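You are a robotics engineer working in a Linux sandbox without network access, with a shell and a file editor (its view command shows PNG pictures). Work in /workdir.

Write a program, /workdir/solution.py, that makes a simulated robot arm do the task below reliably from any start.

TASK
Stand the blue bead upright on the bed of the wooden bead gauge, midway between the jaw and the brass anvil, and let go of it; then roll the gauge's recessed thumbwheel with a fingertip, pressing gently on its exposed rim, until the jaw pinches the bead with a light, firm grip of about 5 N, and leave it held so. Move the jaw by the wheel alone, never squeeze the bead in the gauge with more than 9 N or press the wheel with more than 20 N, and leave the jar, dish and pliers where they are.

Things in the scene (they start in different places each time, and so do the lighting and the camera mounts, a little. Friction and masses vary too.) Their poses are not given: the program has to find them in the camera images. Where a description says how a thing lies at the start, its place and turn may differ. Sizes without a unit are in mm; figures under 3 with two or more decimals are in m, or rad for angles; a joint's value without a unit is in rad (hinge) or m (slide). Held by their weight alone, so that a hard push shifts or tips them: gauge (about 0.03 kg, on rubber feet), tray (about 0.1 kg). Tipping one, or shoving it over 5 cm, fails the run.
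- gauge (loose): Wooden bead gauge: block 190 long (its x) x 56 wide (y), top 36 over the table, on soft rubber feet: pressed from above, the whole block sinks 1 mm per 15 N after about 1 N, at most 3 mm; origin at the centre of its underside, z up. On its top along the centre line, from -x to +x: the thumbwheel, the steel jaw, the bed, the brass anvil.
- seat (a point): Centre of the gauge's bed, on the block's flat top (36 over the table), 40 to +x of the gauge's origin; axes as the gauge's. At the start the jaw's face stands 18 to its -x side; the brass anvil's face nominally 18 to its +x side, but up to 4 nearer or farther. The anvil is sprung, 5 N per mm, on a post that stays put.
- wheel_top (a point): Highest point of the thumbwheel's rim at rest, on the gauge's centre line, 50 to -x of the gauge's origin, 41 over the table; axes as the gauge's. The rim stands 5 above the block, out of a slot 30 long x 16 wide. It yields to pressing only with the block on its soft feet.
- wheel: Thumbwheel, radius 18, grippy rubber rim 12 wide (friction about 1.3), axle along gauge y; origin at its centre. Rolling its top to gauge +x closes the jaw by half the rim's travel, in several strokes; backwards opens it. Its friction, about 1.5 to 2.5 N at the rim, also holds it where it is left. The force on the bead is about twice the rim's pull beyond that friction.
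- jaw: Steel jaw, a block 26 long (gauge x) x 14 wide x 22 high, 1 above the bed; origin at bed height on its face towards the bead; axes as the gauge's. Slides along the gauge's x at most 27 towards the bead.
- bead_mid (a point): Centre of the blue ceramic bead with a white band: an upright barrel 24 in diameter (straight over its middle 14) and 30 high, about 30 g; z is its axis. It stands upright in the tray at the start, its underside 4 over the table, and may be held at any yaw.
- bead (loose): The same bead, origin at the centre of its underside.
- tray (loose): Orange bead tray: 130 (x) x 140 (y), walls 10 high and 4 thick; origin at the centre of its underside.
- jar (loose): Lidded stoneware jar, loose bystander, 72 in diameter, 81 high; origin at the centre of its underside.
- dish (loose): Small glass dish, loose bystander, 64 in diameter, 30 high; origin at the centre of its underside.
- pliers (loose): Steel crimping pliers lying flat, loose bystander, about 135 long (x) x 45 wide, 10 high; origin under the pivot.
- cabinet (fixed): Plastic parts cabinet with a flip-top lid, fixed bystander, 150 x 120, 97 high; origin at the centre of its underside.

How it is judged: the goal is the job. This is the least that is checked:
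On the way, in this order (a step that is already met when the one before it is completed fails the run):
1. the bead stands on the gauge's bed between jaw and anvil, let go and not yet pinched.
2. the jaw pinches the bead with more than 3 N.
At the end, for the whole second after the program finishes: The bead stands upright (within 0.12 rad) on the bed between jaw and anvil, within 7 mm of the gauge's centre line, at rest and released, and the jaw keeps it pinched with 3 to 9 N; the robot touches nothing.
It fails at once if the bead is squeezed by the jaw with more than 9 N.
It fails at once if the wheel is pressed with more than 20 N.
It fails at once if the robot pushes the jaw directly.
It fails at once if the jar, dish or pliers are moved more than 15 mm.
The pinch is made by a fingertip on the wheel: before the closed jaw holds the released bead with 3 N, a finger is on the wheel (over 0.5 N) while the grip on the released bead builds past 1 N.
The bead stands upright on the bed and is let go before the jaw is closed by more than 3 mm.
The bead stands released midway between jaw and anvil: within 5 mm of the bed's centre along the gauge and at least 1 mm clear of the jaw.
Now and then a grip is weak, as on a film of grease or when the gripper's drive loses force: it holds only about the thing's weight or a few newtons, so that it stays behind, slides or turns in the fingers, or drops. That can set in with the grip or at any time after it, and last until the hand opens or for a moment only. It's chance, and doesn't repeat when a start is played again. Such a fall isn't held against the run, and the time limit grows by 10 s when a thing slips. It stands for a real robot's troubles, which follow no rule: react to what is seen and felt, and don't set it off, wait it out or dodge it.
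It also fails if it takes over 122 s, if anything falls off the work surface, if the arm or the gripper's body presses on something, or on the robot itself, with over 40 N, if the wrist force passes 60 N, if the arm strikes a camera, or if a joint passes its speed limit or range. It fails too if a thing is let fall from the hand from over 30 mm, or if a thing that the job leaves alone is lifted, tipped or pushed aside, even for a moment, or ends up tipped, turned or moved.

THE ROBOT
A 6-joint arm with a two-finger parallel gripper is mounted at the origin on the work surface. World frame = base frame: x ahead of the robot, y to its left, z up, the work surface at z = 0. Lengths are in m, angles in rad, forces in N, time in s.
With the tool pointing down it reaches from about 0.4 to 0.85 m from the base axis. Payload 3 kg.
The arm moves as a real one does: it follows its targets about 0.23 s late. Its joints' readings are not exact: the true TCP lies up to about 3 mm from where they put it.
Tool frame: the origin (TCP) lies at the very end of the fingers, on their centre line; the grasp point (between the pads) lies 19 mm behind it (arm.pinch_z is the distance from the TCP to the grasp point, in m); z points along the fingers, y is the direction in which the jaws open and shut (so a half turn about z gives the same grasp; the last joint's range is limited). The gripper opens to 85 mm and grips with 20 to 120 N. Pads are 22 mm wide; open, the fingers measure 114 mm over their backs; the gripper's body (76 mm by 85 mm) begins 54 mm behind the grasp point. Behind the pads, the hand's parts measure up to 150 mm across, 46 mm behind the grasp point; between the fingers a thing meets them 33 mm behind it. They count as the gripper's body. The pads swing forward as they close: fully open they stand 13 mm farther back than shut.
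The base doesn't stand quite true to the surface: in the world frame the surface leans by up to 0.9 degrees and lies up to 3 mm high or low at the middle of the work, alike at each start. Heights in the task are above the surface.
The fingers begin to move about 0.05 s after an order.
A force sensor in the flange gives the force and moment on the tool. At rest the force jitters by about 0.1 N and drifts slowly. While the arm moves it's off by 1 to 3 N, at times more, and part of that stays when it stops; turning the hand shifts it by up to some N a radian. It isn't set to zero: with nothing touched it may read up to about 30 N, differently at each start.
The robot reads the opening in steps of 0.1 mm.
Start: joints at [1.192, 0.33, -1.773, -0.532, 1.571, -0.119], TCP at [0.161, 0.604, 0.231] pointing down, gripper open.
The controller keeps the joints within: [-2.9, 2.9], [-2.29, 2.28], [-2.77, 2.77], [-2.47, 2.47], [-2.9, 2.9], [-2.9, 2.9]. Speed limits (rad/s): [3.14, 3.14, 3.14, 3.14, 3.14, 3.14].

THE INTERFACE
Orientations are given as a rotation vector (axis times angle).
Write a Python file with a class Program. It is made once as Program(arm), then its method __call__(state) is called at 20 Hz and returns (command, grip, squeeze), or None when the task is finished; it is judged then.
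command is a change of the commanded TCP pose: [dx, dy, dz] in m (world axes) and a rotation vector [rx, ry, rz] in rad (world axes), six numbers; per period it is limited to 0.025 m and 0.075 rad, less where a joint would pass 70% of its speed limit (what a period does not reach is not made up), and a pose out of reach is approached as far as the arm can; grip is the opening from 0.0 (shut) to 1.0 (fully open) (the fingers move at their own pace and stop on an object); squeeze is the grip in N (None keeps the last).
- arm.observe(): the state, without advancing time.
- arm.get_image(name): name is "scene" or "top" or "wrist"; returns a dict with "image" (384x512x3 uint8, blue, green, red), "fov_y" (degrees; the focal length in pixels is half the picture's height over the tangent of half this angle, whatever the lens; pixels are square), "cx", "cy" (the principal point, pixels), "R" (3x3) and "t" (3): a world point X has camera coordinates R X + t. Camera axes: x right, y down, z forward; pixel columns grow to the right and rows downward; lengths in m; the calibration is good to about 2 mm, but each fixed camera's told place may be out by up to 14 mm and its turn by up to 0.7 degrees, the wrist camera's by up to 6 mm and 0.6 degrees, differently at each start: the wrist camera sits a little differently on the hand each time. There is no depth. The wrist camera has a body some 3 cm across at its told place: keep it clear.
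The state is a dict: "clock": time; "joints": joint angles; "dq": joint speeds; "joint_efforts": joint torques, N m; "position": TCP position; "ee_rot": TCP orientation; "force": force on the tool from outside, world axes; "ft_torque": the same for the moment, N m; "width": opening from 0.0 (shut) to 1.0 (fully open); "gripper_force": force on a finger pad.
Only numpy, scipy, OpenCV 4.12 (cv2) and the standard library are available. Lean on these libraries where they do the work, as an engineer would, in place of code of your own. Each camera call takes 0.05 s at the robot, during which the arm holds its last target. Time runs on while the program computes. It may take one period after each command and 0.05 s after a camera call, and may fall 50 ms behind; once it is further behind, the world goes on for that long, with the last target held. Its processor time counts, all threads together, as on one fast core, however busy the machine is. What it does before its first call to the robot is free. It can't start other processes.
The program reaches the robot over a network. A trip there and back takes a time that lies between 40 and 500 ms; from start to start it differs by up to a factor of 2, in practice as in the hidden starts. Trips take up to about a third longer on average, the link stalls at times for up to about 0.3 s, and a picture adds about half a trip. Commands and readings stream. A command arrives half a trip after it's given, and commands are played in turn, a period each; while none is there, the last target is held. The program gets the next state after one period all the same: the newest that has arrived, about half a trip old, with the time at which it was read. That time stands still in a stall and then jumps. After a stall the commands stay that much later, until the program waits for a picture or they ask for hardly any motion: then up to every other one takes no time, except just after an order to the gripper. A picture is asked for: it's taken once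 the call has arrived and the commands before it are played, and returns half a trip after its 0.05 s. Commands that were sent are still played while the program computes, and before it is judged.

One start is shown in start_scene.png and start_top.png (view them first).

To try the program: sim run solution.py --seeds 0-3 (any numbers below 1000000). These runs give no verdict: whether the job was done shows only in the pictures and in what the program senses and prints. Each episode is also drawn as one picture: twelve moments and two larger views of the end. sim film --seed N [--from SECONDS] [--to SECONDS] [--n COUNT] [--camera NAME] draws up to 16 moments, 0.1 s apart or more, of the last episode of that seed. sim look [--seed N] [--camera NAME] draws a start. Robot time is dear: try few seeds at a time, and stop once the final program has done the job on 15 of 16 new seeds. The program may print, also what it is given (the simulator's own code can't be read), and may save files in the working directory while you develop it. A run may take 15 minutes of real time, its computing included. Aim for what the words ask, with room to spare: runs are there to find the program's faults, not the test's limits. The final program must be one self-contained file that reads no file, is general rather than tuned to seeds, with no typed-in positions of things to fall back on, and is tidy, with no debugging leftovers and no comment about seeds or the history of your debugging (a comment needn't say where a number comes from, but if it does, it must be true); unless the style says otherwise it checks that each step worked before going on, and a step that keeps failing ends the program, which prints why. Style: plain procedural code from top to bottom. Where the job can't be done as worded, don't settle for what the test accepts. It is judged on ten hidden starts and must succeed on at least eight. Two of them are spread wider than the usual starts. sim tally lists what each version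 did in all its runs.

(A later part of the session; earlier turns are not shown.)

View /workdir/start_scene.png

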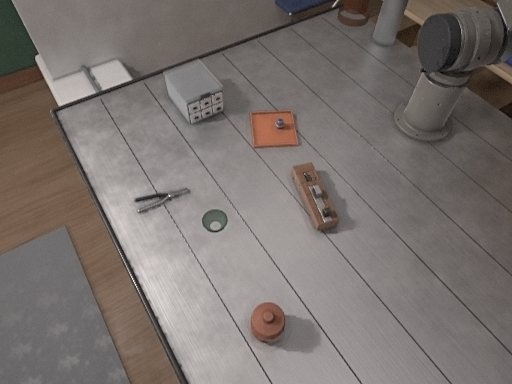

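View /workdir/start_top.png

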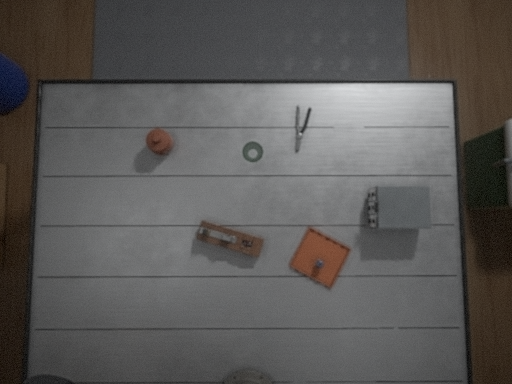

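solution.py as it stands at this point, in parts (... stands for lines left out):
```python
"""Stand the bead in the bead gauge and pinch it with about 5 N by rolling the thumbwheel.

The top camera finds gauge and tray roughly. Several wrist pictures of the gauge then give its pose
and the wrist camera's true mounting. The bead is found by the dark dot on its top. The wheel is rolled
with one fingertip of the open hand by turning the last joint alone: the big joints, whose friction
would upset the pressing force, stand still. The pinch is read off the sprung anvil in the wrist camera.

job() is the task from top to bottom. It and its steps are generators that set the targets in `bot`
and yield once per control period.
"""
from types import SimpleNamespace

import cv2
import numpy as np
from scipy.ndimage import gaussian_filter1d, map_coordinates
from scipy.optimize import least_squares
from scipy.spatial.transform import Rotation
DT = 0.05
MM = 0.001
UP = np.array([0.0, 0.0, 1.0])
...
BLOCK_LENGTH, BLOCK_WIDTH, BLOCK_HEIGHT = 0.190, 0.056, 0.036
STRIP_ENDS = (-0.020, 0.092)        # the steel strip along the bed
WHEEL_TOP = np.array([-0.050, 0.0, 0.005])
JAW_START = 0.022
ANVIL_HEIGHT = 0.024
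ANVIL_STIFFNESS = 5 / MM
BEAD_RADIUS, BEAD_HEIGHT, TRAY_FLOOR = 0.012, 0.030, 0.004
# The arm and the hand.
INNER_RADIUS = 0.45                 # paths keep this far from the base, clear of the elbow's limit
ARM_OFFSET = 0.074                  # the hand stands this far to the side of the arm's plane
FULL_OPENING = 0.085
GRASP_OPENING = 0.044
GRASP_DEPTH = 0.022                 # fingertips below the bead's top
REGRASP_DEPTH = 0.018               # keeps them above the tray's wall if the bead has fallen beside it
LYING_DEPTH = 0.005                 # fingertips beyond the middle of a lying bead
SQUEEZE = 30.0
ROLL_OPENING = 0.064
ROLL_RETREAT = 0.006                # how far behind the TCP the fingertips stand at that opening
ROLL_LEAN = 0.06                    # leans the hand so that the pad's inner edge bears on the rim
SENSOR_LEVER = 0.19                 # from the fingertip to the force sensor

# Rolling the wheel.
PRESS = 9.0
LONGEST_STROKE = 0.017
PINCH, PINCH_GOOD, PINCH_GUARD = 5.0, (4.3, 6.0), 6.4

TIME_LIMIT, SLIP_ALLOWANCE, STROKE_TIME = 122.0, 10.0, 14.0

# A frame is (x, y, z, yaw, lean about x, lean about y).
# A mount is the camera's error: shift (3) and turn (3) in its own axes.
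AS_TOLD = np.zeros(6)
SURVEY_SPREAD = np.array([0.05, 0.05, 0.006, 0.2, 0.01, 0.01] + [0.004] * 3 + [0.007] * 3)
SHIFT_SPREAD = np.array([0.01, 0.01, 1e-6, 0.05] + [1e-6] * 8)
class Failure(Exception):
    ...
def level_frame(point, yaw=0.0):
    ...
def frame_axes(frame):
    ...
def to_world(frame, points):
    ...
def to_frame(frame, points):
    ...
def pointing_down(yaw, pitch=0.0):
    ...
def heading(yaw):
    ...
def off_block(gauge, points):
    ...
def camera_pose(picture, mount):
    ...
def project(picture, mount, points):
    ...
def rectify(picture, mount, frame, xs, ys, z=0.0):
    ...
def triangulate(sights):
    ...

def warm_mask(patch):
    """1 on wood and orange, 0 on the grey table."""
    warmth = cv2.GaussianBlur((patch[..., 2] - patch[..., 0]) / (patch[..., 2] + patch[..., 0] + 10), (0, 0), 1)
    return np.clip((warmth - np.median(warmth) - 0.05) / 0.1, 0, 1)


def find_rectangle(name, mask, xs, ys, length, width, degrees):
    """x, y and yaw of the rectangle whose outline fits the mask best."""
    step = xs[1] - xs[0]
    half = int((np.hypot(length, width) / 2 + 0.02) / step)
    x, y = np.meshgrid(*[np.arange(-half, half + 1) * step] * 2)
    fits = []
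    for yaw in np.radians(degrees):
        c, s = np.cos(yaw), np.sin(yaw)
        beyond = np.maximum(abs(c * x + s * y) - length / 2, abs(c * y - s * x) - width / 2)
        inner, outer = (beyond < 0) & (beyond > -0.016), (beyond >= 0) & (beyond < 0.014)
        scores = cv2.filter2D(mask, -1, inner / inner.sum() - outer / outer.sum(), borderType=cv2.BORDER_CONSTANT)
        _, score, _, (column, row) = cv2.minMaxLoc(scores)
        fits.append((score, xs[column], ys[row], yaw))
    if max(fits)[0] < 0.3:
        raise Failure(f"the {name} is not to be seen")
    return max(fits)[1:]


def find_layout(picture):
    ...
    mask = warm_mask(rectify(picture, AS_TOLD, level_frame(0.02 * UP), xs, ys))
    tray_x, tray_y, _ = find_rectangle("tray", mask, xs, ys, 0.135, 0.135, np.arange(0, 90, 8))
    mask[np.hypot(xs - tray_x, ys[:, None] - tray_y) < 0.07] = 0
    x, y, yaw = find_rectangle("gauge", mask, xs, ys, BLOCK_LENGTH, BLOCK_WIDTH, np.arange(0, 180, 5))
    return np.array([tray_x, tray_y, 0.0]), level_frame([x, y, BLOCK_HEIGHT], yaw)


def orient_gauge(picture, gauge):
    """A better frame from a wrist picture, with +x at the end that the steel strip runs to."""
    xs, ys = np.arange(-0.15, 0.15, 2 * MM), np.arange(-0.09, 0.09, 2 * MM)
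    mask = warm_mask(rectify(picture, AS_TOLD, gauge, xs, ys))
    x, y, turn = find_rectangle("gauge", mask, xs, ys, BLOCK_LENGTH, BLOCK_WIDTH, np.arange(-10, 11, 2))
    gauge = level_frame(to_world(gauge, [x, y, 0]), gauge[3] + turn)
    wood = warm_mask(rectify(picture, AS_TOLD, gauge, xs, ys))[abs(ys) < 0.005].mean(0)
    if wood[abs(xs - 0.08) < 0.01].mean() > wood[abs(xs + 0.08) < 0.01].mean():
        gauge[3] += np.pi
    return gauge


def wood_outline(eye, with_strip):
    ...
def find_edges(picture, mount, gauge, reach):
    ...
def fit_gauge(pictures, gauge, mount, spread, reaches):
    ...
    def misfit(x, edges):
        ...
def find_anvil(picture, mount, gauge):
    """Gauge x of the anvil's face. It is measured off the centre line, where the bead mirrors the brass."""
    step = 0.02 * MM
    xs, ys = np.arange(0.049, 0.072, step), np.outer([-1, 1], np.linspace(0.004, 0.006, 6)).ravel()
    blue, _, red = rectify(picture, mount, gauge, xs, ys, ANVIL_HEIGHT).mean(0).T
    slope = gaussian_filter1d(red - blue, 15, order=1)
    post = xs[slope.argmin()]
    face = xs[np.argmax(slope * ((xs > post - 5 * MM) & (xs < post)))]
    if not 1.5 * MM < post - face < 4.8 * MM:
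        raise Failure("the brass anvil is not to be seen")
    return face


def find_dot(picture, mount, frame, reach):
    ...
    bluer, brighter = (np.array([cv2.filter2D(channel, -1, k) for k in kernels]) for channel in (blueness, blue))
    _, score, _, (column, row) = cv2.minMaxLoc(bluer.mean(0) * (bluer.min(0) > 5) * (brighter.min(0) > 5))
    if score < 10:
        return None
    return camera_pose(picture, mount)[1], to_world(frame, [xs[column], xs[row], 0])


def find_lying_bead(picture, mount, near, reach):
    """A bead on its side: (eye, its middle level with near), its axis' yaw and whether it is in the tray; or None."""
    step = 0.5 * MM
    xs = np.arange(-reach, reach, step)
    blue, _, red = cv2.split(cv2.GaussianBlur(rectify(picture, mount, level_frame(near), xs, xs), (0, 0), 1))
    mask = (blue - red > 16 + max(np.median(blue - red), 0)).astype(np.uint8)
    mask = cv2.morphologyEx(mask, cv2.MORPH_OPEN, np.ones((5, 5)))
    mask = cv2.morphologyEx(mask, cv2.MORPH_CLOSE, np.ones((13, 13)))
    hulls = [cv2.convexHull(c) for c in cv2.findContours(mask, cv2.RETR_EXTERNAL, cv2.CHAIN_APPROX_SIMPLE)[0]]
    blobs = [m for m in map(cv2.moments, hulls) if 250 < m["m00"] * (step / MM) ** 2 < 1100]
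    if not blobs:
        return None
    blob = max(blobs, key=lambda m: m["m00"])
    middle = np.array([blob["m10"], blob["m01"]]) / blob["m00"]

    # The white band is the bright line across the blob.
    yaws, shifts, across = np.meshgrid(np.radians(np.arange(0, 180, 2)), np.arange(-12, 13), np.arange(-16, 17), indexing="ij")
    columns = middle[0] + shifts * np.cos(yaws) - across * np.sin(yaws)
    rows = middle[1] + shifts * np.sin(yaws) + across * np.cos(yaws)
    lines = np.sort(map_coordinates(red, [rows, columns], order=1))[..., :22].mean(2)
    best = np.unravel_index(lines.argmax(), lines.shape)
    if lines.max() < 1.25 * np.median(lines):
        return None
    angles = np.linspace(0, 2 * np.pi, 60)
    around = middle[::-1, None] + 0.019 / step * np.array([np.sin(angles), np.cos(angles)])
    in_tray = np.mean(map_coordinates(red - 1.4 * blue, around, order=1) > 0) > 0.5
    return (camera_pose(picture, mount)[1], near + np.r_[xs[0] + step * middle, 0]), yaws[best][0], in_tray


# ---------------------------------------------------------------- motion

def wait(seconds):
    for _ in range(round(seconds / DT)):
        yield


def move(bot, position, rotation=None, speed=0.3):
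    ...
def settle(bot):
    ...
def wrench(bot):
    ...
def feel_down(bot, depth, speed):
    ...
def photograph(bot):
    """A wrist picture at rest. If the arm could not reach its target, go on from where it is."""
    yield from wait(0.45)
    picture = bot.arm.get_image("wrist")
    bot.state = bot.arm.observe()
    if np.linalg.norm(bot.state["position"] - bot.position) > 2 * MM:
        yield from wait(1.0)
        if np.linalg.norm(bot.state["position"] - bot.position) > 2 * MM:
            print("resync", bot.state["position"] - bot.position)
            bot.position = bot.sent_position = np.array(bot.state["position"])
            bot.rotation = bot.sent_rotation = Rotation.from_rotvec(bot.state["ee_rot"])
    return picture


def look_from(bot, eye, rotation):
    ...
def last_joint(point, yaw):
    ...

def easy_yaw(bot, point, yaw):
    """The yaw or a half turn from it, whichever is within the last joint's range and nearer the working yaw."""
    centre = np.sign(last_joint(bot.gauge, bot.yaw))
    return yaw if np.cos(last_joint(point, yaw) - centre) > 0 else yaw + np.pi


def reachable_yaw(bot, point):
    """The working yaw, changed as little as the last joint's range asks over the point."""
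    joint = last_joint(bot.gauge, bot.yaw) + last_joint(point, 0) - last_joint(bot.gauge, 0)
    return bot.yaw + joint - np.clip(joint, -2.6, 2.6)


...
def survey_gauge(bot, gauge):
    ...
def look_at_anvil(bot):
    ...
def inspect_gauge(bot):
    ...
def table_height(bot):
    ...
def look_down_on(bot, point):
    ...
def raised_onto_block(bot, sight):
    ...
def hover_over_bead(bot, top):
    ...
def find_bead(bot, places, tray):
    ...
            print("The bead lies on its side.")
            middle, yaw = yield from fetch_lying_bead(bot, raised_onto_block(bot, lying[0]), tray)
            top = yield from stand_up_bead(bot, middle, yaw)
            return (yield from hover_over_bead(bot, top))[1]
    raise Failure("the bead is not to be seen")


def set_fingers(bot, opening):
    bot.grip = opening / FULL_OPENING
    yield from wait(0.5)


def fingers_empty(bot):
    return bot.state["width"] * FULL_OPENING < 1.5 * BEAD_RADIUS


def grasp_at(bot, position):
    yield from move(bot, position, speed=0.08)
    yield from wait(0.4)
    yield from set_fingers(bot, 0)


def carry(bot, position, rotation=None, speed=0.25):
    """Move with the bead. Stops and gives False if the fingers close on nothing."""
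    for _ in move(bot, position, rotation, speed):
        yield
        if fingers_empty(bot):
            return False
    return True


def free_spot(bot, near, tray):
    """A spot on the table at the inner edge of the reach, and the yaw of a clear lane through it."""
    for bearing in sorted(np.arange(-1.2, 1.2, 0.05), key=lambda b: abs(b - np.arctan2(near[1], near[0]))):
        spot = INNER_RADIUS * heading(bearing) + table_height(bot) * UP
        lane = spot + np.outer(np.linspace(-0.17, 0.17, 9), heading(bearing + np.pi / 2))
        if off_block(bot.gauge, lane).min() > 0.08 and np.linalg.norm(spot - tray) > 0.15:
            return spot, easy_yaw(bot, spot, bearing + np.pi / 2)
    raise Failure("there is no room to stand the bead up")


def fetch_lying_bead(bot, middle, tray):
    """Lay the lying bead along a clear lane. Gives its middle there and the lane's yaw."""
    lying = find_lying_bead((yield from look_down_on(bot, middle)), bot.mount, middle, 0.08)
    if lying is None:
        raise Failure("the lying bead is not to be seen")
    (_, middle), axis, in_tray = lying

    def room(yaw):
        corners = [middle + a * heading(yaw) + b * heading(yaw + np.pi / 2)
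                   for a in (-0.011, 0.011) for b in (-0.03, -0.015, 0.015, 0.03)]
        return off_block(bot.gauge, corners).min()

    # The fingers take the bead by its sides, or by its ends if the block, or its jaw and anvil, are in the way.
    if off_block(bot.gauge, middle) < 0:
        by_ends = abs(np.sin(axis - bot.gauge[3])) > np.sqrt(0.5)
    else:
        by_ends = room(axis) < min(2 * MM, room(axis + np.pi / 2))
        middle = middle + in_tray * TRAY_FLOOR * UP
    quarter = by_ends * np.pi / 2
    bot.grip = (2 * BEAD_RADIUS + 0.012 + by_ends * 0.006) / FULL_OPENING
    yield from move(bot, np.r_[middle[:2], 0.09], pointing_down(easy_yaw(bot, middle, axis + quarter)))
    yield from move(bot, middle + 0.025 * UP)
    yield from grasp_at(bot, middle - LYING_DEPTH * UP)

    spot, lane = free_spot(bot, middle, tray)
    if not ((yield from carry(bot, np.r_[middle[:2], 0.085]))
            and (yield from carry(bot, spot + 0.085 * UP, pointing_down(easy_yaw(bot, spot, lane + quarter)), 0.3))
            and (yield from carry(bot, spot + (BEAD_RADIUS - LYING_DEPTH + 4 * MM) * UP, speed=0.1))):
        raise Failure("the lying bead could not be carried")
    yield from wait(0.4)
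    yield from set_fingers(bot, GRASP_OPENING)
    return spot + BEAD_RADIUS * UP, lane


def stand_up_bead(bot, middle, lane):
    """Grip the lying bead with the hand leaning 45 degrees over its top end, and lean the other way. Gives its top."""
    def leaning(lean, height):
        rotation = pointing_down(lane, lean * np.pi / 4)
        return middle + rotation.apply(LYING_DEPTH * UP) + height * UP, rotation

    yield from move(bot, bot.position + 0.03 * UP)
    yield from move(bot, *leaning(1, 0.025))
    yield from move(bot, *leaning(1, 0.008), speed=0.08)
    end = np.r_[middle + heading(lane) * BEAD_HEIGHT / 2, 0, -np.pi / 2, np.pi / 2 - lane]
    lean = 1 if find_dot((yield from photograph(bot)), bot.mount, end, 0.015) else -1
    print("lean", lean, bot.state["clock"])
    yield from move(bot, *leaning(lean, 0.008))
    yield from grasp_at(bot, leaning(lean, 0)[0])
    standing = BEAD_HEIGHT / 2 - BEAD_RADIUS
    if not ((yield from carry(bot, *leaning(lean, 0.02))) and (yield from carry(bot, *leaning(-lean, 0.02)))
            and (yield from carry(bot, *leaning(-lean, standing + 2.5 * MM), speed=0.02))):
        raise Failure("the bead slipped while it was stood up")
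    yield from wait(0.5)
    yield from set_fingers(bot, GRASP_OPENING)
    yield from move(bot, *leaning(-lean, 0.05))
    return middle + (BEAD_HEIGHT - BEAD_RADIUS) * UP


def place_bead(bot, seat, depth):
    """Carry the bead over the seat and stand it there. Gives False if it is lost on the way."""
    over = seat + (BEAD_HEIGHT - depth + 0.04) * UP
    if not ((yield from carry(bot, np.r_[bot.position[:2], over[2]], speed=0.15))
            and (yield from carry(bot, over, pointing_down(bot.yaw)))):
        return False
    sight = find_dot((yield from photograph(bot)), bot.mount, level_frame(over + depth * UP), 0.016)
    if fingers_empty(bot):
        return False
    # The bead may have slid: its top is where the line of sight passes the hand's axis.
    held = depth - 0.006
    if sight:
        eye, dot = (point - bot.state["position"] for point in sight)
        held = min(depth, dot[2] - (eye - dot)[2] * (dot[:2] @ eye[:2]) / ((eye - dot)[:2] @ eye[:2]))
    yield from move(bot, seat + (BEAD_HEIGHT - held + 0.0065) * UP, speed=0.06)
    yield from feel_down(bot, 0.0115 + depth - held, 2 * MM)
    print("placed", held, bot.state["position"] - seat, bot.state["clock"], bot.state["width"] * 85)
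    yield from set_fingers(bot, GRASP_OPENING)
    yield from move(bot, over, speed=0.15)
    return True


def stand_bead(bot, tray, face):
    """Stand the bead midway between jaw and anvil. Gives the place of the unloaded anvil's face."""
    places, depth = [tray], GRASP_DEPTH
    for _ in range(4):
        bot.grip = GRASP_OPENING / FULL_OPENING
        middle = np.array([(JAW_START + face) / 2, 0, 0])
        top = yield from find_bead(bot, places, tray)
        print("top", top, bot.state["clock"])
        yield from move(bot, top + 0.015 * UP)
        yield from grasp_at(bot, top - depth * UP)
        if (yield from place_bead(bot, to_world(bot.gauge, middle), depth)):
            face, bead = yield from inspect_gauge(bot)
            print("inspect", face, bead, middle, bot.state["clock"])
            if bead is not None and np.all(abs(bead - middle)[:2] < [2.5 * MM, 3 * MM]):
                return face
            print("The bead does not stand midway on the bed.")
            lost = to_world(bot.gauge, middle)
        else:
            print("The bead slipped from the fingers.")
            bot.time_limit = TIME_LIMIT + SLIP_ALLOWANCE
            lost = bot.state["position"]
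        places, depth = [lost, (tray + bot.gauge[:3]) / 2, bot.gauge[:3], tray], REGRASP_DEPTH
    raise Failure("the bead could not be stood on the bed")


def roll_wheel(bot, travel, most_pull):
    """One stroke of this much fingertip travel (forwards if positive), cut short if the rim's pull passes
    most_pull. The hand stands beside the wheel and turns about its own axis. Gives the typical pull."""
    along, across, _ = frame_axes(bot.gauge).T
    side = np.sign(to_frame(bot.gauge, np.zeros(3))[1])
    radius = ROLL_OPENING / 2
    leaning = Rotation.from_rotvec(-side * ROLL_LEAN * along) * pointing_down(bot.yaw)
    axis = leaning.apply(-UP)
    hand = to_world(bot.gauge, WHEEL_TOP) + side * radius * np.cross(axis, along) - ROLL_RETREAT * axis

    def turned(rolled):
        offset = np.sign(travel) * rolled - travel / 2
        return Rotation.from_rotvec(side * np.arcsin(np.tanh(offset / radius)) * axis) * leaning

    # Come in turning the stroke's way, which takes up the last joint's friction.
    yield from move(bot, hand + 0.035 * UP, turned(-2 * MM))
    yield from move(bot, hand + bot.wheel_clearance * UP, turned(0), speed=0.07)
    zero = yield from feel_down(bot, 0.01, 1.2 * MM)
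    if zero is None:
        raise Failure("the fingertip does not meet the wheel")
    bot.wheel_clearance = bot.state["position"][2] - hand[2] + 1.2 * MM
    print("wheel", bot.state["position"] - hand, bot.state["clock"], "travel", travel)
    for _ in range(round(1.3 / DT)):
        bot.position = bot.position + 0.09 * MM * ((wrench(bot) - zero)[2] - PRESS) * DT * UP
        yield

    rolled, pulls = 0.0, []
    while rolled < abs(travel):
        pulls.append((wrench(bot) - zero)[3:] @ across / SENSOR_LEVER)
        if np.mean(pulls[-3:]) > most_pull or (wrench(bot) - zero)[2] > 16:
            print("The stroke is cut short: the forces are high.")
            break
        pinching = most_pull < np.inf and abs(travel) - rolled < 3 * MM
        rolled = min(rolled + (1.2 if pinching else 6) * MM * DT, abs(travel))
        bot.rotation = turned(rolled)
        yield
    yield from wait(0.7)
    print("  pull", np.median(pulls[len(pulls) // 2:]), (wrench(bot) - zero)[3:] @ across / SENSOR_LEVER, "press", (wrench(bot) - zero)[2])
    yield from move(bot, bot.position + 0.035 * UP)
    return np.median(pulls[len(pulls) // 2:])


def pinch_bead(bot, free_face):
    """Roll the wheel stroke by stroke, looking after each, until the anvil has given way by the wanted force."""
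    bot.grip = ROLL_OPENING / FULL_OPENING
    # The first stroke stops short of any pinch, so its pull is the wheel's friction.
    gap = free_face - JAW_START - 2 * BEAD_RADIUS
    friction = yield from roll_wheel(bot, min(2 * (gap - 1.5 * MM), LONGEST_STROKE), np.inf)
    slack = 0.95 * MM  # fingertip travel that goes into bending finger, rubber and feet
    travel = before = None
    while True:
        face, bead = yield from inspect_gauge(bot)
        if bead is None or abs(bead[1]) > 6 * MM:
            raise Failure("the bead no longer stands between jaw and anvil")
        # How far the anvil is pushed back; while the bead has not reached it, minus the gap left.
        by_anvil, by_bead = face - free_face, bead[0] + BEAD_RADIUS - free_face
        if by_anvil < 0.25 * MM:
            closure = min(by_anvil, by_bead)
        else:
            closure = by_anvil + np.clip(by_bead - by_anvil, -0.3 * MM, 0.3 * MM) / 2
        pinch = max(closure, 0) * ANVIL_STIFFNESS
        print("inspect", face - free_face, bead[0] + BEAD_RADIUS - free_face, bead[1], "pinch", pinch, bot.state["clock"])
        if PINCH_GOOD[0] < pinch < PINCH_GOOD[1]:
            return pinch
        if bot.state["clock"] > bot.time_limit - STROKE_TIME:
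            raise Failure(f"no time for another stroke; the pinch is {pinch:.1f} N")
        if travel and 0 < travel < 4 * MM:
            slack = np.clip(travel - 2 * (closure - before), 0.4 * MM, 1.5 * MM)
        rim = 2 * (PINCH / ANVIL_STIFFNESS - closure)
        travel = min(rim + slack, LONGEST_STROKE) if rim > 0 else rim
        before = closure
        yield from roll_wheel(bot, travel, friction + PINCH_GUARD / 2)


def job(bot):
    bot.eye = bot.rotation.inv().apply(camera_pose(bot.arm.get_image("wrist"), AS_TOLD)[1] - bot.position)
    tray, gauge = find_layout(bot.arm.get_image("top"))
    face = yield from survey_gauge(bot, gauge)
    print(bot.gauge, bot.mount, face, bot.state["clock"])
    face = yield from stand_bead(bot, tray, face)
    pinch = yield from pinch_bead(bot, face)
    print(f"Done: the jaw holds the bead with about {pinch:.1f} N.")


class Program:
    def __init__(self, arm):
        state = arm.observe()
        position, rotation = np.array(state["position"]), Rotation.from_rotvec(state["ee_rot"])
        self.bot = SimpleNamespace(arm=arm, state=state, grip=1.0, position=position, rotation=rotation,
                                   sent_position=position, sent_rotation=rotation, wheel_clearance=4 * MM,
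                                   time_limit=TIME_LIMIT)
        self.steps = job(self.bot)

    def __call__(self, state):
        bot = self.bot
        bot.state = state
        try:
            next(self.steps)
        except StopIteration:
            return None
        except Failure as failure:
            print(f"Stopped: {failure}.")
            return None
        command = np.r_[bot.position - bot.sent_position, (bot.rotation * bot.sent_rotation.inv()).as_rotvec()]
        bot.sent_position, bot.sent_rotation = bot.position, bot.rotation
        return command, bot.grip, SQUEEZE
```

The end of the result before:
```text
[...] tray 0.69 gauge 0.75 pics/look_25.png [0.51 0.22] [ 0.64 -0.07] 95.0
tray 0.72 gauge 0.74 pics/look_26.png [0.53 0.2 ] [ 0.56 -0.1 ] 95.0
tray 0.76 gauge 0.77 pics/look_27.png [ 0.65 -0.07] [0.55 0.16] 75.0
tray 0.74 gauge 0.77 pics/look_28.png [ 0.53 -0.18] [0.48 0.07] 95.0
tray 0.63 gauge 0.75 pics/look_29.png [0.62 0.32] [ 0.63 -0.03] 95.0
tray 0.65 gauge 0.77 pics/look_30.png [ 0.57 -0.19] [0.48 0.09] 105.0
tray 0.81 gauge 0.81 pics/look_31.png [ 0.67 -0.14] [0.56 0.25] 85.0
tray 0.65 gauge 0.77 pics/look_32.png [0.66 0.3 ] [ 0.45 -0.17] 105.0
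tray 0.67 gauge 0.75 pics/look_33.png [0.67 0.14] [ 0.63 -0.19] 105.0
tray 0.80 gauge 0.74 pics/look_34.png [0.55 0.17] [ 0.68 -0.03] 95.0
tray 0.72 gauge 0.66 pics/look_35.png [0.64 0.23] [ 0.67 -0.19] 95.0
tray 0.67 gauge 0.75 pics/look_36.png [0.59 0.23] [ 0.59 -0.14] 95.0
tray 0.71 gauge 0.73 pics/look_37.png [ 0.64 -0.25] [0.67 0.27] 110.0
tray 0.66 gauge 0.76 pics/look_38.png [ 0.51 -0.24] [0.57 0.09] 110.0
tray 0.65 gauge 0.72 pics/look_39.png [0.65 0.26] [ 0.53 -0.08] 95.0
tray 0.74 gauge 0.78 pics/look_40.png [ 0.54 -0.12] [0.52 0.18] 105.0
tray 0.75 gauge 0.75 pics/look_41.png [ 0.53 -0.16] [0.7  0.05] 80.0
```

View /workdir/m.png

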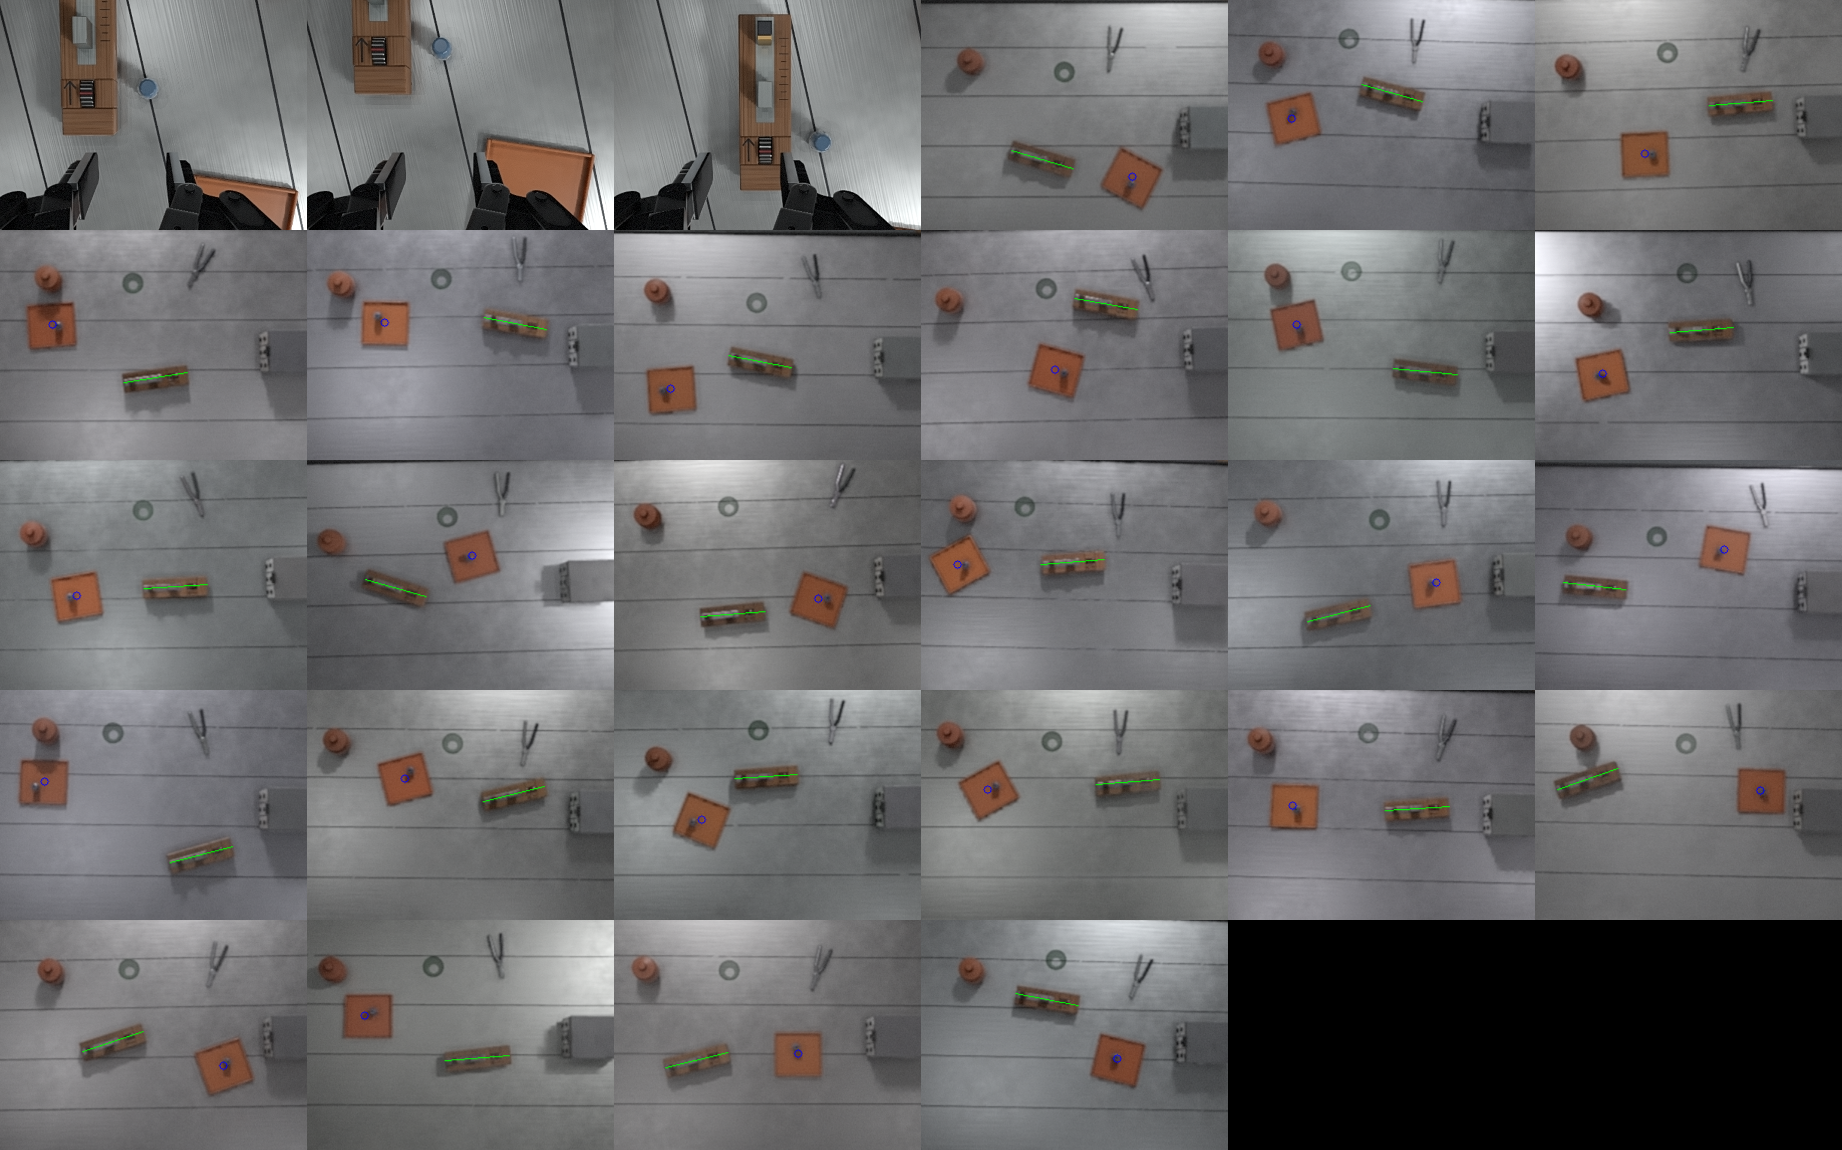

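```bash
cd /workdir; cp solution.py v4.py; python3 - <<'E'
s=open('solution.py').read()
def sub(a,b,new):
    global s
    i=s.index(a); j=s.index(b,i); s=s[:i]+new+s[j:]
def rep(a,b):
    global s
    assert a in s,a; s=s.replace(a,b)

rep("would upset the pressing force, stand still. The pinch is read off the sprung anvil in the wrist camera.\n",
    "would upset the pressing force, stand still. The pinch is read off the sprung anvil in the wrist camera.\nA bead that slips from the fingers is looked for, stood up if it has fallen over, and fetched again.\n")
sub("def find_rectangle","def orient_gauge",'''def find_rectangle(mask, xs, ys, length, width, degrees):
    """x, y and yaw of the rectangle whose outline fits the mask best, or None if none fits."""
    step = xs[1] - xs[0]
    half = int((np.hypot(length, width) / 2 + 0.02) / step)
    x, y = np.meshgrid(*[np.arange(-half, half + 1) * step] * 2)
    fits = []
    for yaw in np.radians(degrees):
        c, s = np.cos(yaw), np.sin(yaw)
        beyond = np.maximum(abs(c * x + s * y) - length / 2, abs(c * y - s * x) - width / 2)
        inner, outer = (beyond < 0) & (beyond > -0.016), (beyond >= 0) & (beyond < 0.014)
        scores = cv2.filter2D(mask, -1, inner / inner.sum() - outer / outer.sum(), borderType=cv2.BORDER_CONSTANT)
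        _, score, _, (column, row) = cv2.minMaxLoc(scores)
        fits.append((score, xs[column], ys[row], yaw))
    return max(fits)[1:] if max(fits)[0] > 0.3 else None


def find_layout(picture):
    """Rough places within the arm's reach: the gauge's frame (up to a half turn), the tray and the jar (or None)."""
    xs, ys = np.arange(0.25, 0.9, 4 * MM), np.arange(-0.55, 0.55, 4 * MM)
    mask = warm_mask(rectify(picture, AS_TOLD, level_frame(0.02 * UP), xs, ys))
    table = np.dstack([*np.meshgrid(xs, ys), np.zeros(mask.shape)])
    found = find_rectangle(mask, xs, ys, 0.135, 0.135, np.arange(0, 90, 8))
    if found is None:
        raise Failure("the tray is not to be seen")
    tray = np.array([*found[:2], 0.0])
    mask[np.max(abs(to_frame(level_frame(tray, found[2]), table)), axis=2) < 0.072] = 0
    found = find_rectangle(mask, xs, ys, BLOCK_LENGTH, BLOCK_WIDTH, np.arange(0, 180, 5))
    if found is None:
        raise Failure("the gauge is not to be seen")
    gauge = level_frame([*found[:2], BLOCK_HEIGHT], found[2])
    mask[off_block(gauge, table) < 0.01] = 0
    found = find_rectangle(mask, xs, ys, 0.07, 0.07, [0])
    return gauge, tray, found and np.array([*found[:2], 0.0])


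''')
rep('''    x, y, turn = find_rectangle("gauge", mask, xs, ys, BLOCK_LENGTH, BLOCK_WIDTH, np.arange(-10, 11, 2))
    gauge = level_frame(to_world(gauge, [x, y, 0]), gauge[3] + turn)
''','''    found = find_rectangle(mask, xs, ys, BLOCK_LENGTH, BLOCK_WIDTH, np.arange(-10, 11, 2))
    if found is None:
        raise Failure("the wrist camera does not see the gauge")
    gauge = level_frame(to_world(gauge, [*found[:2], 0]), gauge[3] + found[2])
''')
rep('''"""Gauge x of the anvil's face. It is measured off the centre line, where the bead mirrors the brass."""''',
    '''"""Gauge x of the anvil's face, or None. The centre line is left out: there the bead mirrors the brass."""''')
rep('''    if not 1.5 * MM < post - face < 4.8 * MM:
        raise Failure("the brass anvil is not to be seen")
    return face
''','''    return face if 1.5 * MM < post - face < 4.8 * MM else None
''')
rep('''def find_lying_bead(picture, mount, near, reach):
    """A bead on its side: (eye, its middle level with near), its axis' yaw and whether it is in the tray; or None."""
    step = 0.5 * MM
    xs = np.arange(-reach, reach, step)''','''def find_fallen_bead(picture, mount, near):
    """A bead that shows no dot, or None. Gives (eye, its middle level with near), the yaw of its axis
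    (None if it stands on its head) and whether it is in the tray."""
    step = 0.5 * MM
    xs = np.arange(-0.16, 0.16, step)''')
sub("    # The white band is","# ---------------------------------------------------------------- motion",'''    # On a lying bead the white band is a bright line across the blob.
    yaws = np.radians(np.arange(0, 180, 2))[:, None, None]
    shifts, across = np.arange(-12, 13)[:, None], np.arange(-16, 17)
    columns = middle[0] + shifts * np.cos(yaws) - across * np.sin(yaws)
    rows = middle[1] + shifts * np.sin(yaws) + across * np.cos(yaws)
    lines = np.sort(map_coordinates(red, [rows, columns], order=1))[..., :22].mean(2)
    axis = yaws.ravel()[lines.max(1).argmax()] if lines.max() > 1.45 * np.median(lines) else None

    angles = np.linspace(0, 2 * np.pi, 60)
    around = middle[::-1, None] + 0.019 / step * np.array([np.sin(angles), np.cos(angles)])
    in_tray = np.mean(map_coordinates(red - 1.4 * blue, around, order=1) > 0) > 0.5
    return (camera_pose(picture, mount)[1], near + np.r_[xs[0] + step * middle, 0]), axis, in_tray


''')
rep('            print("resync", bot.state["position"] - bot.position)\n','')
s=s[:s.index("def reachable_yaw")]+'''def set_fingers(bot, opening):
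    bot.grip = opening / FULL_OPENING
    yield from wait(0.5)


def fingers_empty(bot):
    return bot.state["width"] * FULL_OPENING < 1.5 * BEAD_RADIUS


def grasp_at(bot, position):
    yield from move(bot, position, speed=0.08)
    yield from wait(0.4)
    yield from set_fingers(bot, 0)


def carry(bot, position, rotation=None, speed=0.25):
    """Move with the bead. Stops and gives False if the fingers close on nothing."""
    for _ in move(bot, position, rotation, speed):
        yield
        if fingers_empty(bot):
            return False
    return True


# ---------------------------------------------------------------- measuring the gauge

def look_at_anvil(bot, x=0.06, y=0.0):
    return (yield from look_from(bot, to_world(bot.gauge, [x, y, 0.195]), pointing_down(bot.yaw, -0.1)))


def survey_gauge(bot, gauge):
    """Fit the gauge and the camera mount to pictures with the hand turned, tilted and lowered.
    Gives the place of the anvil's face."""
    crosswise = pointing_down(gauge[3] - np.pi / 2, -0.12)
    pictures = [(yield from look_from(bot, to_world(gauge, [0, 0, 0.27]), crosswise))]
    bot.gauge, _ = fit_gauge(pictures, orient_gauge(pictures[0], gauge), AS_TOLD, SURVEY_SPREAD, [8 * MM])

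    # The hand works along the gauge, a half turn round if the last joint would come near its limit.
    half_turn = 0 if abs(last_joint(to_world(bot.gauge, WHEEL_TOP), bot.gauge[3])) < 2.4 else np.pi
    bot.yaw = bot.gauge[3] + half_turn
    for ahead, height, pitch in ((0.0, 0.27, -0.33), (0.085, 0.2, 0.1)):
        eye = bot.gauge[:3] + ahead * heading(bot.yaw) + height * UP
        pictures.append((yield from look_from(bot, eye, pointing_down(bot.yaw, pitch))))
    pictures.append((yield from look_at_anvil(bot)))
    gauge = level_frame([*bot.gauge[:2], BLOCK_HEIGHT], bot.gauge[3])
    bot.gauge, bot.mount = fit_gauge(pictures, gauge, AS_TOLD, SURVEY_SPREAD, [14 * MM, 3 * MM, 2 * MM])
    bot.yaw = bot.gauge[3] + half_turn
    return find_anvil(pictures[-1], bot.mount, bot.gauge) or (yield from inspect_gauge(bot))[0]


def inspect_gauge(bot):
    """Follow any shift of the gauge. Gives the anvil's face and the bead's top (or None) in its frame."""
    face = bead = None
    for x, y in ((0.06, 0.0), (0.08, -0.015)):  # the second view is for when glare spoils the first
        picture = yield from look_at_anvil(bot, x, y)
        bot.gauge, _ = fit_gauge([picture], bot.gauge, bot.mount, SHIFT_SPREAD, [8 * MM, 2 * MM])
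        face = face or find_anvil(picture, bot.mount, bot.gauge)
        sight = find_dot(picture, bot.mount, level_frame(to_world(bot.gauge, [0.042, 0, BEAD_HEIGHT])), 0.016)
        bead = to_frame(bot.gauge, sight[1]) if sight else bead
        if face and bead is not None:
            break
    if face is None:
        raise Failure("the brass anvil is not to be seen")
    return face, bead


# ---------------------------------------------------------------- finding the bead

def on_table(bot, point):
    return np.r_[point[:2], bot.gauge[2] - BLOCK_HEIGHT]


def raised_onto_block(bot, sight):
    """The sighted point, taken up its line of sight by the block's height if that puts it over the block."""
    eye, point = sight
    raised = point + (eye - point) * BLOCK_HEIGHT / (eye - point)[2]
    return raised if off_block(bot.gauge, raised) < 0 else point


def finger_room(bot, point, yaw):
    """How far the open fingers stay off the block when they come down around the point."""
    corners = [point + a * heading(yaw) + b * heading(yaw + np.pi / 2)
               for a in (-0.011, 0.011) for b in (-0.035, -0.015, 0.015, 0.035)]
    return off_block(bot.gauge, corners).min()


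def grasp_yaw(bot, point):
    """The yaw for gripping a standing bead, with the hand's narrow side to the block or the jar if they are near."""
    if off_block(bot.gauge, point) < 0:
        return bot.yaw
    if off_block(bot.gauge, point) < 0.045:
        yaw = max(bot.yaw, bot.yaw + np.pi / 2, key=lambda choice: finger_room(bot, point, choice))
    elif bot.jar is not None and np.linalg.norm((bot.jar - point)[:2]) < 0.15:
        yaw = np.arctan2(bot.jar[1] - point[1], bot.jar[0] - point[0])
    else:
        yaw = np.pi / 2
    return easy_yaw(bot, point, yaw)


def hover_over_bead(bot, top):
    """Bring the open hand just over the upright bead. Gives the line of sight to its top from there."""
    yield from move(bot, np.r_[top[:2], min(bot.position[2], 0.1)], pointing_down(grasp_yaw(bot, top)))
    yield from move(bot, top + 0.02 * UP)
    for _ in range(2):
        sight = find_dot((yield from photograph(bot)), bot.mount, level_frame(top), 0.02)
        if sight:
            return sight
        yield from move(bot, top + 0.05 * UP)
    raise Failure("the bead does not stand upright under the hand")


def find_bead(bot, places):
    """Look down on the places in turn for the bead, and stand it up if it has fallen over. Gives its top."""
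    places = list(places)
    yield from move(bot, np.r_[bot.position[:2], max(bot.position[2], 0.11)])
    for _ in range(len(places) + 2):
        if not places:
            break
        ground = on_table(bot, places.pop(0))
        picture = yield from look_from(bot, ground + 0.29 * UP, pointing_down(easy_yaw(bot, ground, np.pi / 2), -0.25))
        sight = find_dot(picture, bot.mount, level_frame(ground + BEAD_HEIGHT * UP), 0.13)
        if sight:
            return triangulate([sight, (yield from hover_over_bead(bot, raised_onto_block(bot, sight)))])
        fallen = find_fallen_bead(picture, bot.mount, ground + BEAD_RADIUS * UP)
        if fallen is None:
            continue
        middle = raised_onto_block(bot, fallen[0])
        if np.linalg.norm((middle - ground)[:2]) > 0.025:
            places.insert(0, middle)  # judge it from straight above
            continue
        print("The bead has fallen over; standing it up.")
        top = yield from stand_up_bead(bot, middle, *fallen[1:])
        return (yield from hover_over_bead(bot, top))[1]
    raise Failure("the bead is not to be seen")


# ---------------------------------------------------------------- standing a fallen bead up

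def free_lane(bot, near):
    """A spot on the table at the inner edge of the reach, and the yaw of a clear lane through it."""
    for bearing in sorted(np.arange(-1.2, 1.2, 0.05), key=lambda b: abs(b - np.arctan2(near[1], near[0]))):
        spot = on_table(bot, INNER_RADIUS * heading(bearing))
        lane = spot + np.outer(np.linspace(-0.17, 0.17, 9), heading(bearing + np.pi / 2))
        if off_block(bot.gauge, lane).min() > 0.08 and np.linalg.norm(spot - bot.tray) > 0.15:
            return spot, easy_yaw(bot, spot, bearing + np.pi / 2)
    raise Failure("there is no room to stand the bead up")


def leaning(middle, lane, lean, height):
    """The hand's pose at this height over its grip on the bead, leaning 45 degrees up (1) or down (-1) the lane."""
    rotation = pointing_down(lane, lean * np.pi / 4)
    return middle + rotation.apply(FALLEN_DEPTH * UP) + height * UP, rotation


def tip_bead(bot, middle, lane, lean, rise):
    """Give the bead a quarter turn by gripping it at one lean and letting go at the other. Gives its new middle."""
    yield from move(bot, *leaning(middle, lane, lean, 0.008))
    yield from grasp_at(bot, leaning(middle, lane, lean, 0)[0])
    for way, height, speed in ((lean, 0.02, 0.1), (-lean, 0.02, 0.1), (-lean, rise + 2.5 * MM, 0.02)):
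        if not (yield from carry(bot, *leaning(middle, lane, way, height), speed)):
            raise Failure("the bead slipped while it was stood up")
    yield from wait(0.5)
    yield from set_fingers(bot, GRASP_OPENING)
    yield from move(bot, *leaning(middle, lane, -lean, 0.05))
    return middle + rise * UP


def stand_up_bead(bot, middle, axis, in_tray):
    """Take the fallen bead to a clear lane and tip it upright there. Gives its top."""
    rise = BEAD_HEIGHT / 2 - BEAD_RADIUS  # of its middle, from lying to standing
    on_block, on_head = off_block(bot.gauge, middle) < 0, axis is None
    middle = middle + (on_head * rise + (in_tray and not on_block) * TRAY_FLOOR) * UP

    # A lying bead is taken by its sides, or by its ends if the block, or its jaw and anvil, are in the way.
    if on_head:
        axis, by_ends = grasp_yaw(bot, middle), False
    elif on_block:
        by_ends = abs(np.sin(axis - bot.gauge[3])) > np.sqrt(0.5)
    else:
        by_ends = finger_room(bot, middle, axis) < min(0, finger_room(bot, middle, axis + np.pi / 2))
    quarter = by_ends * np.pi / 2
    bot.grip = ((BEAD_HEIGHT if by_ends else 2 * BEAD_RADIUS) + 0.012) / FULL_OPENING
    yield from move(bot, np.r_[middle[:2], 0.09], pointing_down(easy_yaw(bot, middle, axis + quarter)))
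    yield from move(bot, middle + 0.025 * UP)
    yield from grasp_at(bot, middle - FALLEN_DEPTH * UP)

    spot, lane = free_lane(bot, middle)
    middle = spot + (BEAD_RADIUS + on_head * rise) * UP
    for pose in ((np.r_[bot.position[:2], 0.085], None, 0.15),
                 (np.r_[spot[:2], 0.085], pointing_down(easy_yaw(bot, spot, lane + quarter)), 0.3),
                 (middle + (4 * MM - FALLEN_DEPTH) * UP, None, 0.1)):
        if not (yield from carry(bot, *pose)):
            raise Failure("the fallen bead could not be carried")
    yield from wait(0.4)
    yield from set_fingers(bot, GRASP_OPENING)
    yield from move(bot, bot.position + 0.03 * UP)
    if on_head:
        yield from move(bot, *leaning(middle, lane, 1, 0.03))
        middle = yield from tip_bead(bot, middle, lane, 1, -rise)

    # The end that the hand leans over comes to the top, so that must be the end with the dot.
    yield from move(bot, *leaning(middle, lane, 1, 0.025))
    yield from move(bot, *leaning(middle, lane, 1, 0.008), speed=0.08)
    near_end = np.r_[middle + heading(lane) * BEAD_HEIGHT / 2, 0, -np.pi / 2, np.pi / 2 - lane]
    lean = 1 if find_dot((yield from photograph(bot)), bot.mount, near_end, 0.015) else -1
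    middle = yield from tip_bead(bot, middle, lane, lean, rise)
    return middle + BEAD_HEIGHT / 2 * UP


# ---------------------------------------------------------------- setting the bead on the bed

def place_bead(bot, seat, depth):
    """Carry the bead over the seat and stand it there. Gives False if it is lost on the way."""
    over = seat + (BEAD_HEIGHT - depth + 0.04) * UP
    if not ((yield from carry(bot, np.r_[bot.position[:2], over[2]], speed=0.15))
            and (yield from carry(bot, over, pointing_down(bot.yaw)))):
        return False
    sight = find_dot((yield from photograph(bot)), bot.mount, level_frame(over + depth * UP), 0.016)
    if fingers_empty(bot):
        return False
    # The bead may have slid: its top is where the line of sight passes the hand's axis.
    held = depth - 0.006
    if sight:
        eye, dot = (point - bot.state["position"] for point in sight)
        held = min(depth, dot[2] - (eye - dot)[2] * (dot[:2] @ eye[:2]) / ((eye - dot)[:2] @ eye[:2]))
    yield from move(bot, seat + (BEAD_HEIGHT - held + 0.0065) * UP, speed=0.06)
    # A weakly held bead gives way without being felt, so the camera judges the result.
    yield from feel_down(bot, 0.0115 + depth - held, 2 * MM)
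    yield from set_fingers(bot, GRASP_OPENING)
    yield from move(bot, over, speed=0.15)
    return True


def seat_bead(bot, face):
    """Stand the bead midway between jaw and anvil. Gives the place of the unloaded anvil's face."""
    places, depth = [bot.tray], GRASP_DEPTH
    for _ in range(4):
        bot.grip = GRASP_OPENING / FULL_OPENING
        midway = np.array([(JAW_START + face) / 2, 0, 0])
        top = yield from find_bead(bot, places)
        yield from move(bot, top + 0.015 * UP)
        yield from grasp_at(bot, top - depth * UP)
        if (yield from place_bead(bot, to_world(bot.gauge, midway), depth)):
            face, bead = yield from inspect_gauge(bot)
            if bead is not None and np.all(abs(bead - midway)[:2] < [2.5 * MM, 3 * MM]):
                print(f"The bead stands {(bead - midway)[0] / MM:+.1f} mm from midway, {bead[1] / MM:+.1f} mm across.")
                return face
            print("The bead does not stand midway on the bed.")
            lost = to_world(bot.gauge, midway)
        else:
            print("The bead slipped from the fingers.")
            bot.time_limit = TIME_LIMIT + SLIP_ALLOWANCE
            lost = bot.state["position"]
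        places, depth = [lost, (bot.tray + bot.gauge[:3]) / 2, bot.gauge[:3], bot.tray], REGRASP_DEPTH
    raise Failure("the bead could not be stood on the bed")


# ---------------------------------------------------------------- rolling the wheel

def press_wheel(bot):
    """Lower the fingertip onto the rim and build up the press. Gives the wrench read before."""
    zero = yield from feel_down(bot, 0.01, 1.2 * MM)
    if zero is None:
        raise Failure("the fingertip does not meet the wheel")
    for elapsed in np.arange(0, 8, DT):
        press = (wrench(bot) - zero)[2]
        if elapsed > 1.2 and press > 0.7 * PRESS:
            return zero
        bot.position = bot.position + 0.09 * MM * (press - PRESS) * DT * UP
        yield
    raise Failure("the fingertip gets no hold on the wheel")


def roll_wheel(bot, travel, most_pull=None):
    """One stroke of this much fingertip travel, forwards if positive. The hand stands beside the wheel and
    turns about its own axis. With most_pull it ends slowly and stops at that pull. Gives the typical pull."""
    along, across, _ = frame_axes(bot.gauge).T
    wheel = to_world(bot.gauge, WHEEL_TOP)
    # The hand stands on the base's side of the gauge, unless that is too near the base.
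    side = np.sign(-wheel @ across) * (1 if np.hypot(*wheel[:2]) > INNER_RADIUS else -1)
    radius = ROLL_OPENING / 2
    rotation = Rotation.from_rotvec(-side * ROLL_LEAN * along) * pointing_down(bot.yaw)
    axis = rotation.apply(-UP)
    hand = wheel + side * radius * np.cross(axis, along) - ROLL_RETREAT * axis

    def turned(rolled):
        offset = np.sign(travel) * rolled - travel / 2
        return Rotation.from_rotvec(side * np.arcsin(offset / radius) * axis) * rotation

    # Come in turning the stroke's way, which takes up the last joint's friction.
    yield from move(bot, hand + 0.035 * UP, turned(-2 * MM))
    yield from move(bot, hand + bot.wheel_clearance * UP, turned(0), speed=0.07)
    zero = yield from press_wheel(bot)
    bot.wheel_clearance = bot.state["position"][2] - hand[2] + 2 * MM

    rolled, pulls = 0.0, []
    while rolled < abs(travel):
        load = wrench(bot) - zero
        pulls.append(load[3:] @ across / SENSOR_LEVER)  # the moment shows the pull more cleanly than the force
        if load[2] > PRESS_GUARD or most_pull and np.mean(pulls[-3:]) > most_pull:
            print("The stroke is cut short: the forces are high.")
            break
        ending = most_pull and abs(travel) - rolled < 3 * MM
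        rolled = min(rolled + (1.2 if ending else 6) * MM * DT, abs(travel))
        bot.rotation = turned(rolled)
        yield
    yield from wait(0.7)
    yield from move(bot, bot.position + 0.035 * UP)
    return np.median(pulls[len(pulls) // 2:])


def measure_closure(bot, free_face):
    """How far the anvil is pushed back; while the bead has not reached it, minus the gap that is left."""
    face, bead = yield from inspect_gauge(bot)
    if bead is None or abs(bead[1]) > 6 * MM:
        raise Failure("the bead no longer stands between jaw and anvil")
    by_anvil, by_bead = face - free_face, bead[0] + BEAD_RADIUS - free_face
    if by_anvil < 0.25 * MM:
        return min(by_anvil, by_bead)
    return by_anvil + np.clip(by_bead - by_anvil, -0.3 * MM, 0.3 * MM) / 2


def pinch_bead(bot, free_face):
    """Roll the wheel stroke by stroke, looking after each, until the anvil shows the wanted pinch."""
    bot.grip = ROLL_OPENING / FULL_OPENING
    # The first stroke stops short of any pinch, so its pull is the wheel's friction.
    gap = free_face - JAW_START - 2 * BEAD_RADIUS
    friction = np.clip((yield from roll_wheel(bot, min(2 * (gap - 1.5 * MM), LONGEST_STROKE))), 1.5, 3.0)
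    closure = yield from measure_closure(bot, free_face)
    slack = 0.95 * MM  # fingertip travel that goes into bending finger, rubber and feet
    while True:
        pinch = max(closure, 0) * ANVIL_STIFFNESS
        if PINCH_GOOD[0] < pinch < PINCH_GOOD[1]:
            return pinch
        if bot.state["clock"] > bot.time_limit - STROKE_TIME:
            raise Failure(f"there is no time for another stroke; the pinch is {pinch:.1f} N")
        rim = 2 * (PINCH / ANVIL_STIFFNESS - closure)
        travel = min(rim + slack, LONGEST_STROKE) if rim > 0 else rim - slack / 3
        print(f"The pinch is {pinch:.1f} N; rolling {travel / MM:+.1f} mm.")
        yield from roll_wheel(bot, travel, friction + PINCH_GUARD / 2)
        before, closure = closure, (yield from measure_closure(bot, free_face))
        if 0 < travel < 4 * MM:
            slack = np.clip(travel - 2 * (closure - before), 0.4 * MM, 1.5 * MM)


# ---------------------------------------------------------------- the job

def job(bot):
    bot.eye = bot.rotation.inv().apply(camera_pose(bot.arm.get_image("wrist"), AS_TOLD)[1] - bot.position)
    gauge, bot.tray, bot.jar = find_layout(bot.arm.get_image("top"))
    face = yield from survey_gauge(bot, gauge)
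    face = yield from seat_bead(bot, face)
    pinch = yield from pinch_bead(bot, face)
    print(f"Done: the jaw holds the bead with about {pinch:.1f} N.")


'''+s[s.index("class Program"):]
rep("LYING_DEPTH = 0.005                 # fingertips beyond the middle of a lying bead","FALLEN_DEPTH = 0.005                # fingertips beyond the middle of a fallen bead")
rep("PRESS = 9.0\n","PRESS, PRESS_GUARD = 9.0, 16.0\n")
rep("(4.3, 6.0)","(4.3, 6.2)")
open('solution.py','w').write(s)
E
sed -n 1,75p solution.py; awk 'length>120{print FILENAME": "FNR}' solution.py; python3 - <<'E'
from solution import *
import pickle
cal=pickle.load(open('/workdir/d/r_d_9528.pkl','rb'))[1][1]
print([ (lambda j: None if j is None else tuple(j[:2].round(2).tolist()))(find_layout(dict(cal,image=cv2.imread(f'/workdir/pics/look_{i}.png')))[2]) for i in range(18,42)])
E
```

```text
"""Stand the bead in the bead gauge and pinch it with about 5 N by rolling the thumbwheel.

The top camera finds gauge and tray roughly. Several wrist pictures of the gauge then give its pose
and the wrist camera's true mounting. The bead is found by the dark dot on its top. The wheel is rolled
with one fingertip of the open hand by turning the last joint alone: the big joints, whose friction
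would upset the pressing force, stand still. The pinch is read off the sprung anvil in the wrist camera.
A bead that slips from the fingers is looked for, stood up if it has fallen over, and fetched again.

job() is the task from top to bottom. It and its steps are generators that set the targets in `bot`
and yield once per control period.
"""
from types import SimpleNamespace

import cv2
import numpy as np
from scipy.ndimage import gaussian_filter1d, map_coordinates
from scipy.optimize import least_squares
from scipy.spatial.transform import Rotation

DT = 0.05
MM = 0.001
UP = np.array([0.0, 0.0, 1.0])

# The gauge, in a frame at the centre of the block's top.
BLOCK_LENGTH, BLOCK_WIDTH, BLOCK_HEIGHT = 0.190, 0.056, 0.036
STRIP_ENDS = (-0.020, 0.092)        # the steel strip along the bed
WHEEL_TOP = np.array([-0.050, 0.0, 0.005])
JAW_START = 0.022
ANVIL_HEIGHT = 0.024
ANVIL_STIFFNESS = 5 / MM
BEAD_RADIUS, BEAD_HEIGHT, TRAY_FLOOR = 0.012, 0.030, 0.004

# The arm and the hand.
INNER_RADIUS = 0.45                 # paths keep this far from the base, clear of the elbow's limit
ARM_OFFSET = 0.074                  # the hand stands this far to the side of the arm's plane
FULL_OPENING = 0.085
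GRASP_OPENING = 0.044
GRASP_DEPTH = 0.022                 # fingertips below the bead's top
REGRASP_DEPTH = 0.018               # keeps them above the tray's wall if the bead has fallen beside it
FALLEN_DEPTH = 0.005                # fingertips beyond the middle of a fallen bead
SQUEEZE = 30.0
ROLL_OPENING = 0.064
ROLL_RETREAT = 0.006                # how far behind the TCP the fingertips stand at that opening
ROLL_LEAN = 0.06                    # leans the hand so that the pad's inner edge bears on the rim
SENSOR_LEVER = 0.19                 # from the fingertip to the force sensor

# Rolling the wheel.
PRESS, PRESS_GUARD = 9.0, 16.0
LONGEST_STROKE = 0.017
PINCH, PINCH_GOOD, PINCH_GUARD = 5.0, (4.3, 6.2), 6.4

TIME_LIMIT, SLIP_ALLOWANCE, STROKE_TIME = 122.0, 10.0, 14.0

# A frame is (x, y, z, yaw, lean about x, lean about y).
# A mount is the camera's error: shift (3) and turn (3) in its own axes.
AS_TOLD = np.zeros(6)
SURVEY_SPREAD = np.array([0.05, 0.05, 0.006, 0.2, 0.01, 0.01] + [0.004] * 3 + [0.007] * 3)
SHIFT_SPREAD = np.array([0.01, 0.01, 1e-6, 0.05] + [1e-6] * 8)


class Failure(Exception):
    """A step that cannot be done; it ends the program."""


# ---------------------------------------------------------------- geometry

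def level_frame(point, yaw=0.0):
    return np.r_[point, yaw, 0.0, 0.0]


def frame_axes(frame):
    return Rotation.from_euler("zyx", [frame[3], frame[5], frame[4]]).as_matrix()


def to_world(frame, points):
[(0.78, 0.31), (0.74, 0.34), (0.79, 0.29), (0.78, 0.34), (0.75, 0.31), (0.73, 0.35), (0.8, 0.29), (0.71, 0.27), (0.72, 0.34), (0.69, 0.36), (0.77, 0.34), (0.8, 0.31), (0.78, 0.32), (0.71, 0.3), (0.82, 0.3), (0.79, 0.35), (0.73, 0.3), (0.81, 0.35), (0.79, 0.34), (0.8, 0.3), (0.79, 0.29), (0.79, 0.37), (0.79, 0.35), (0.79, 0.29)]
```

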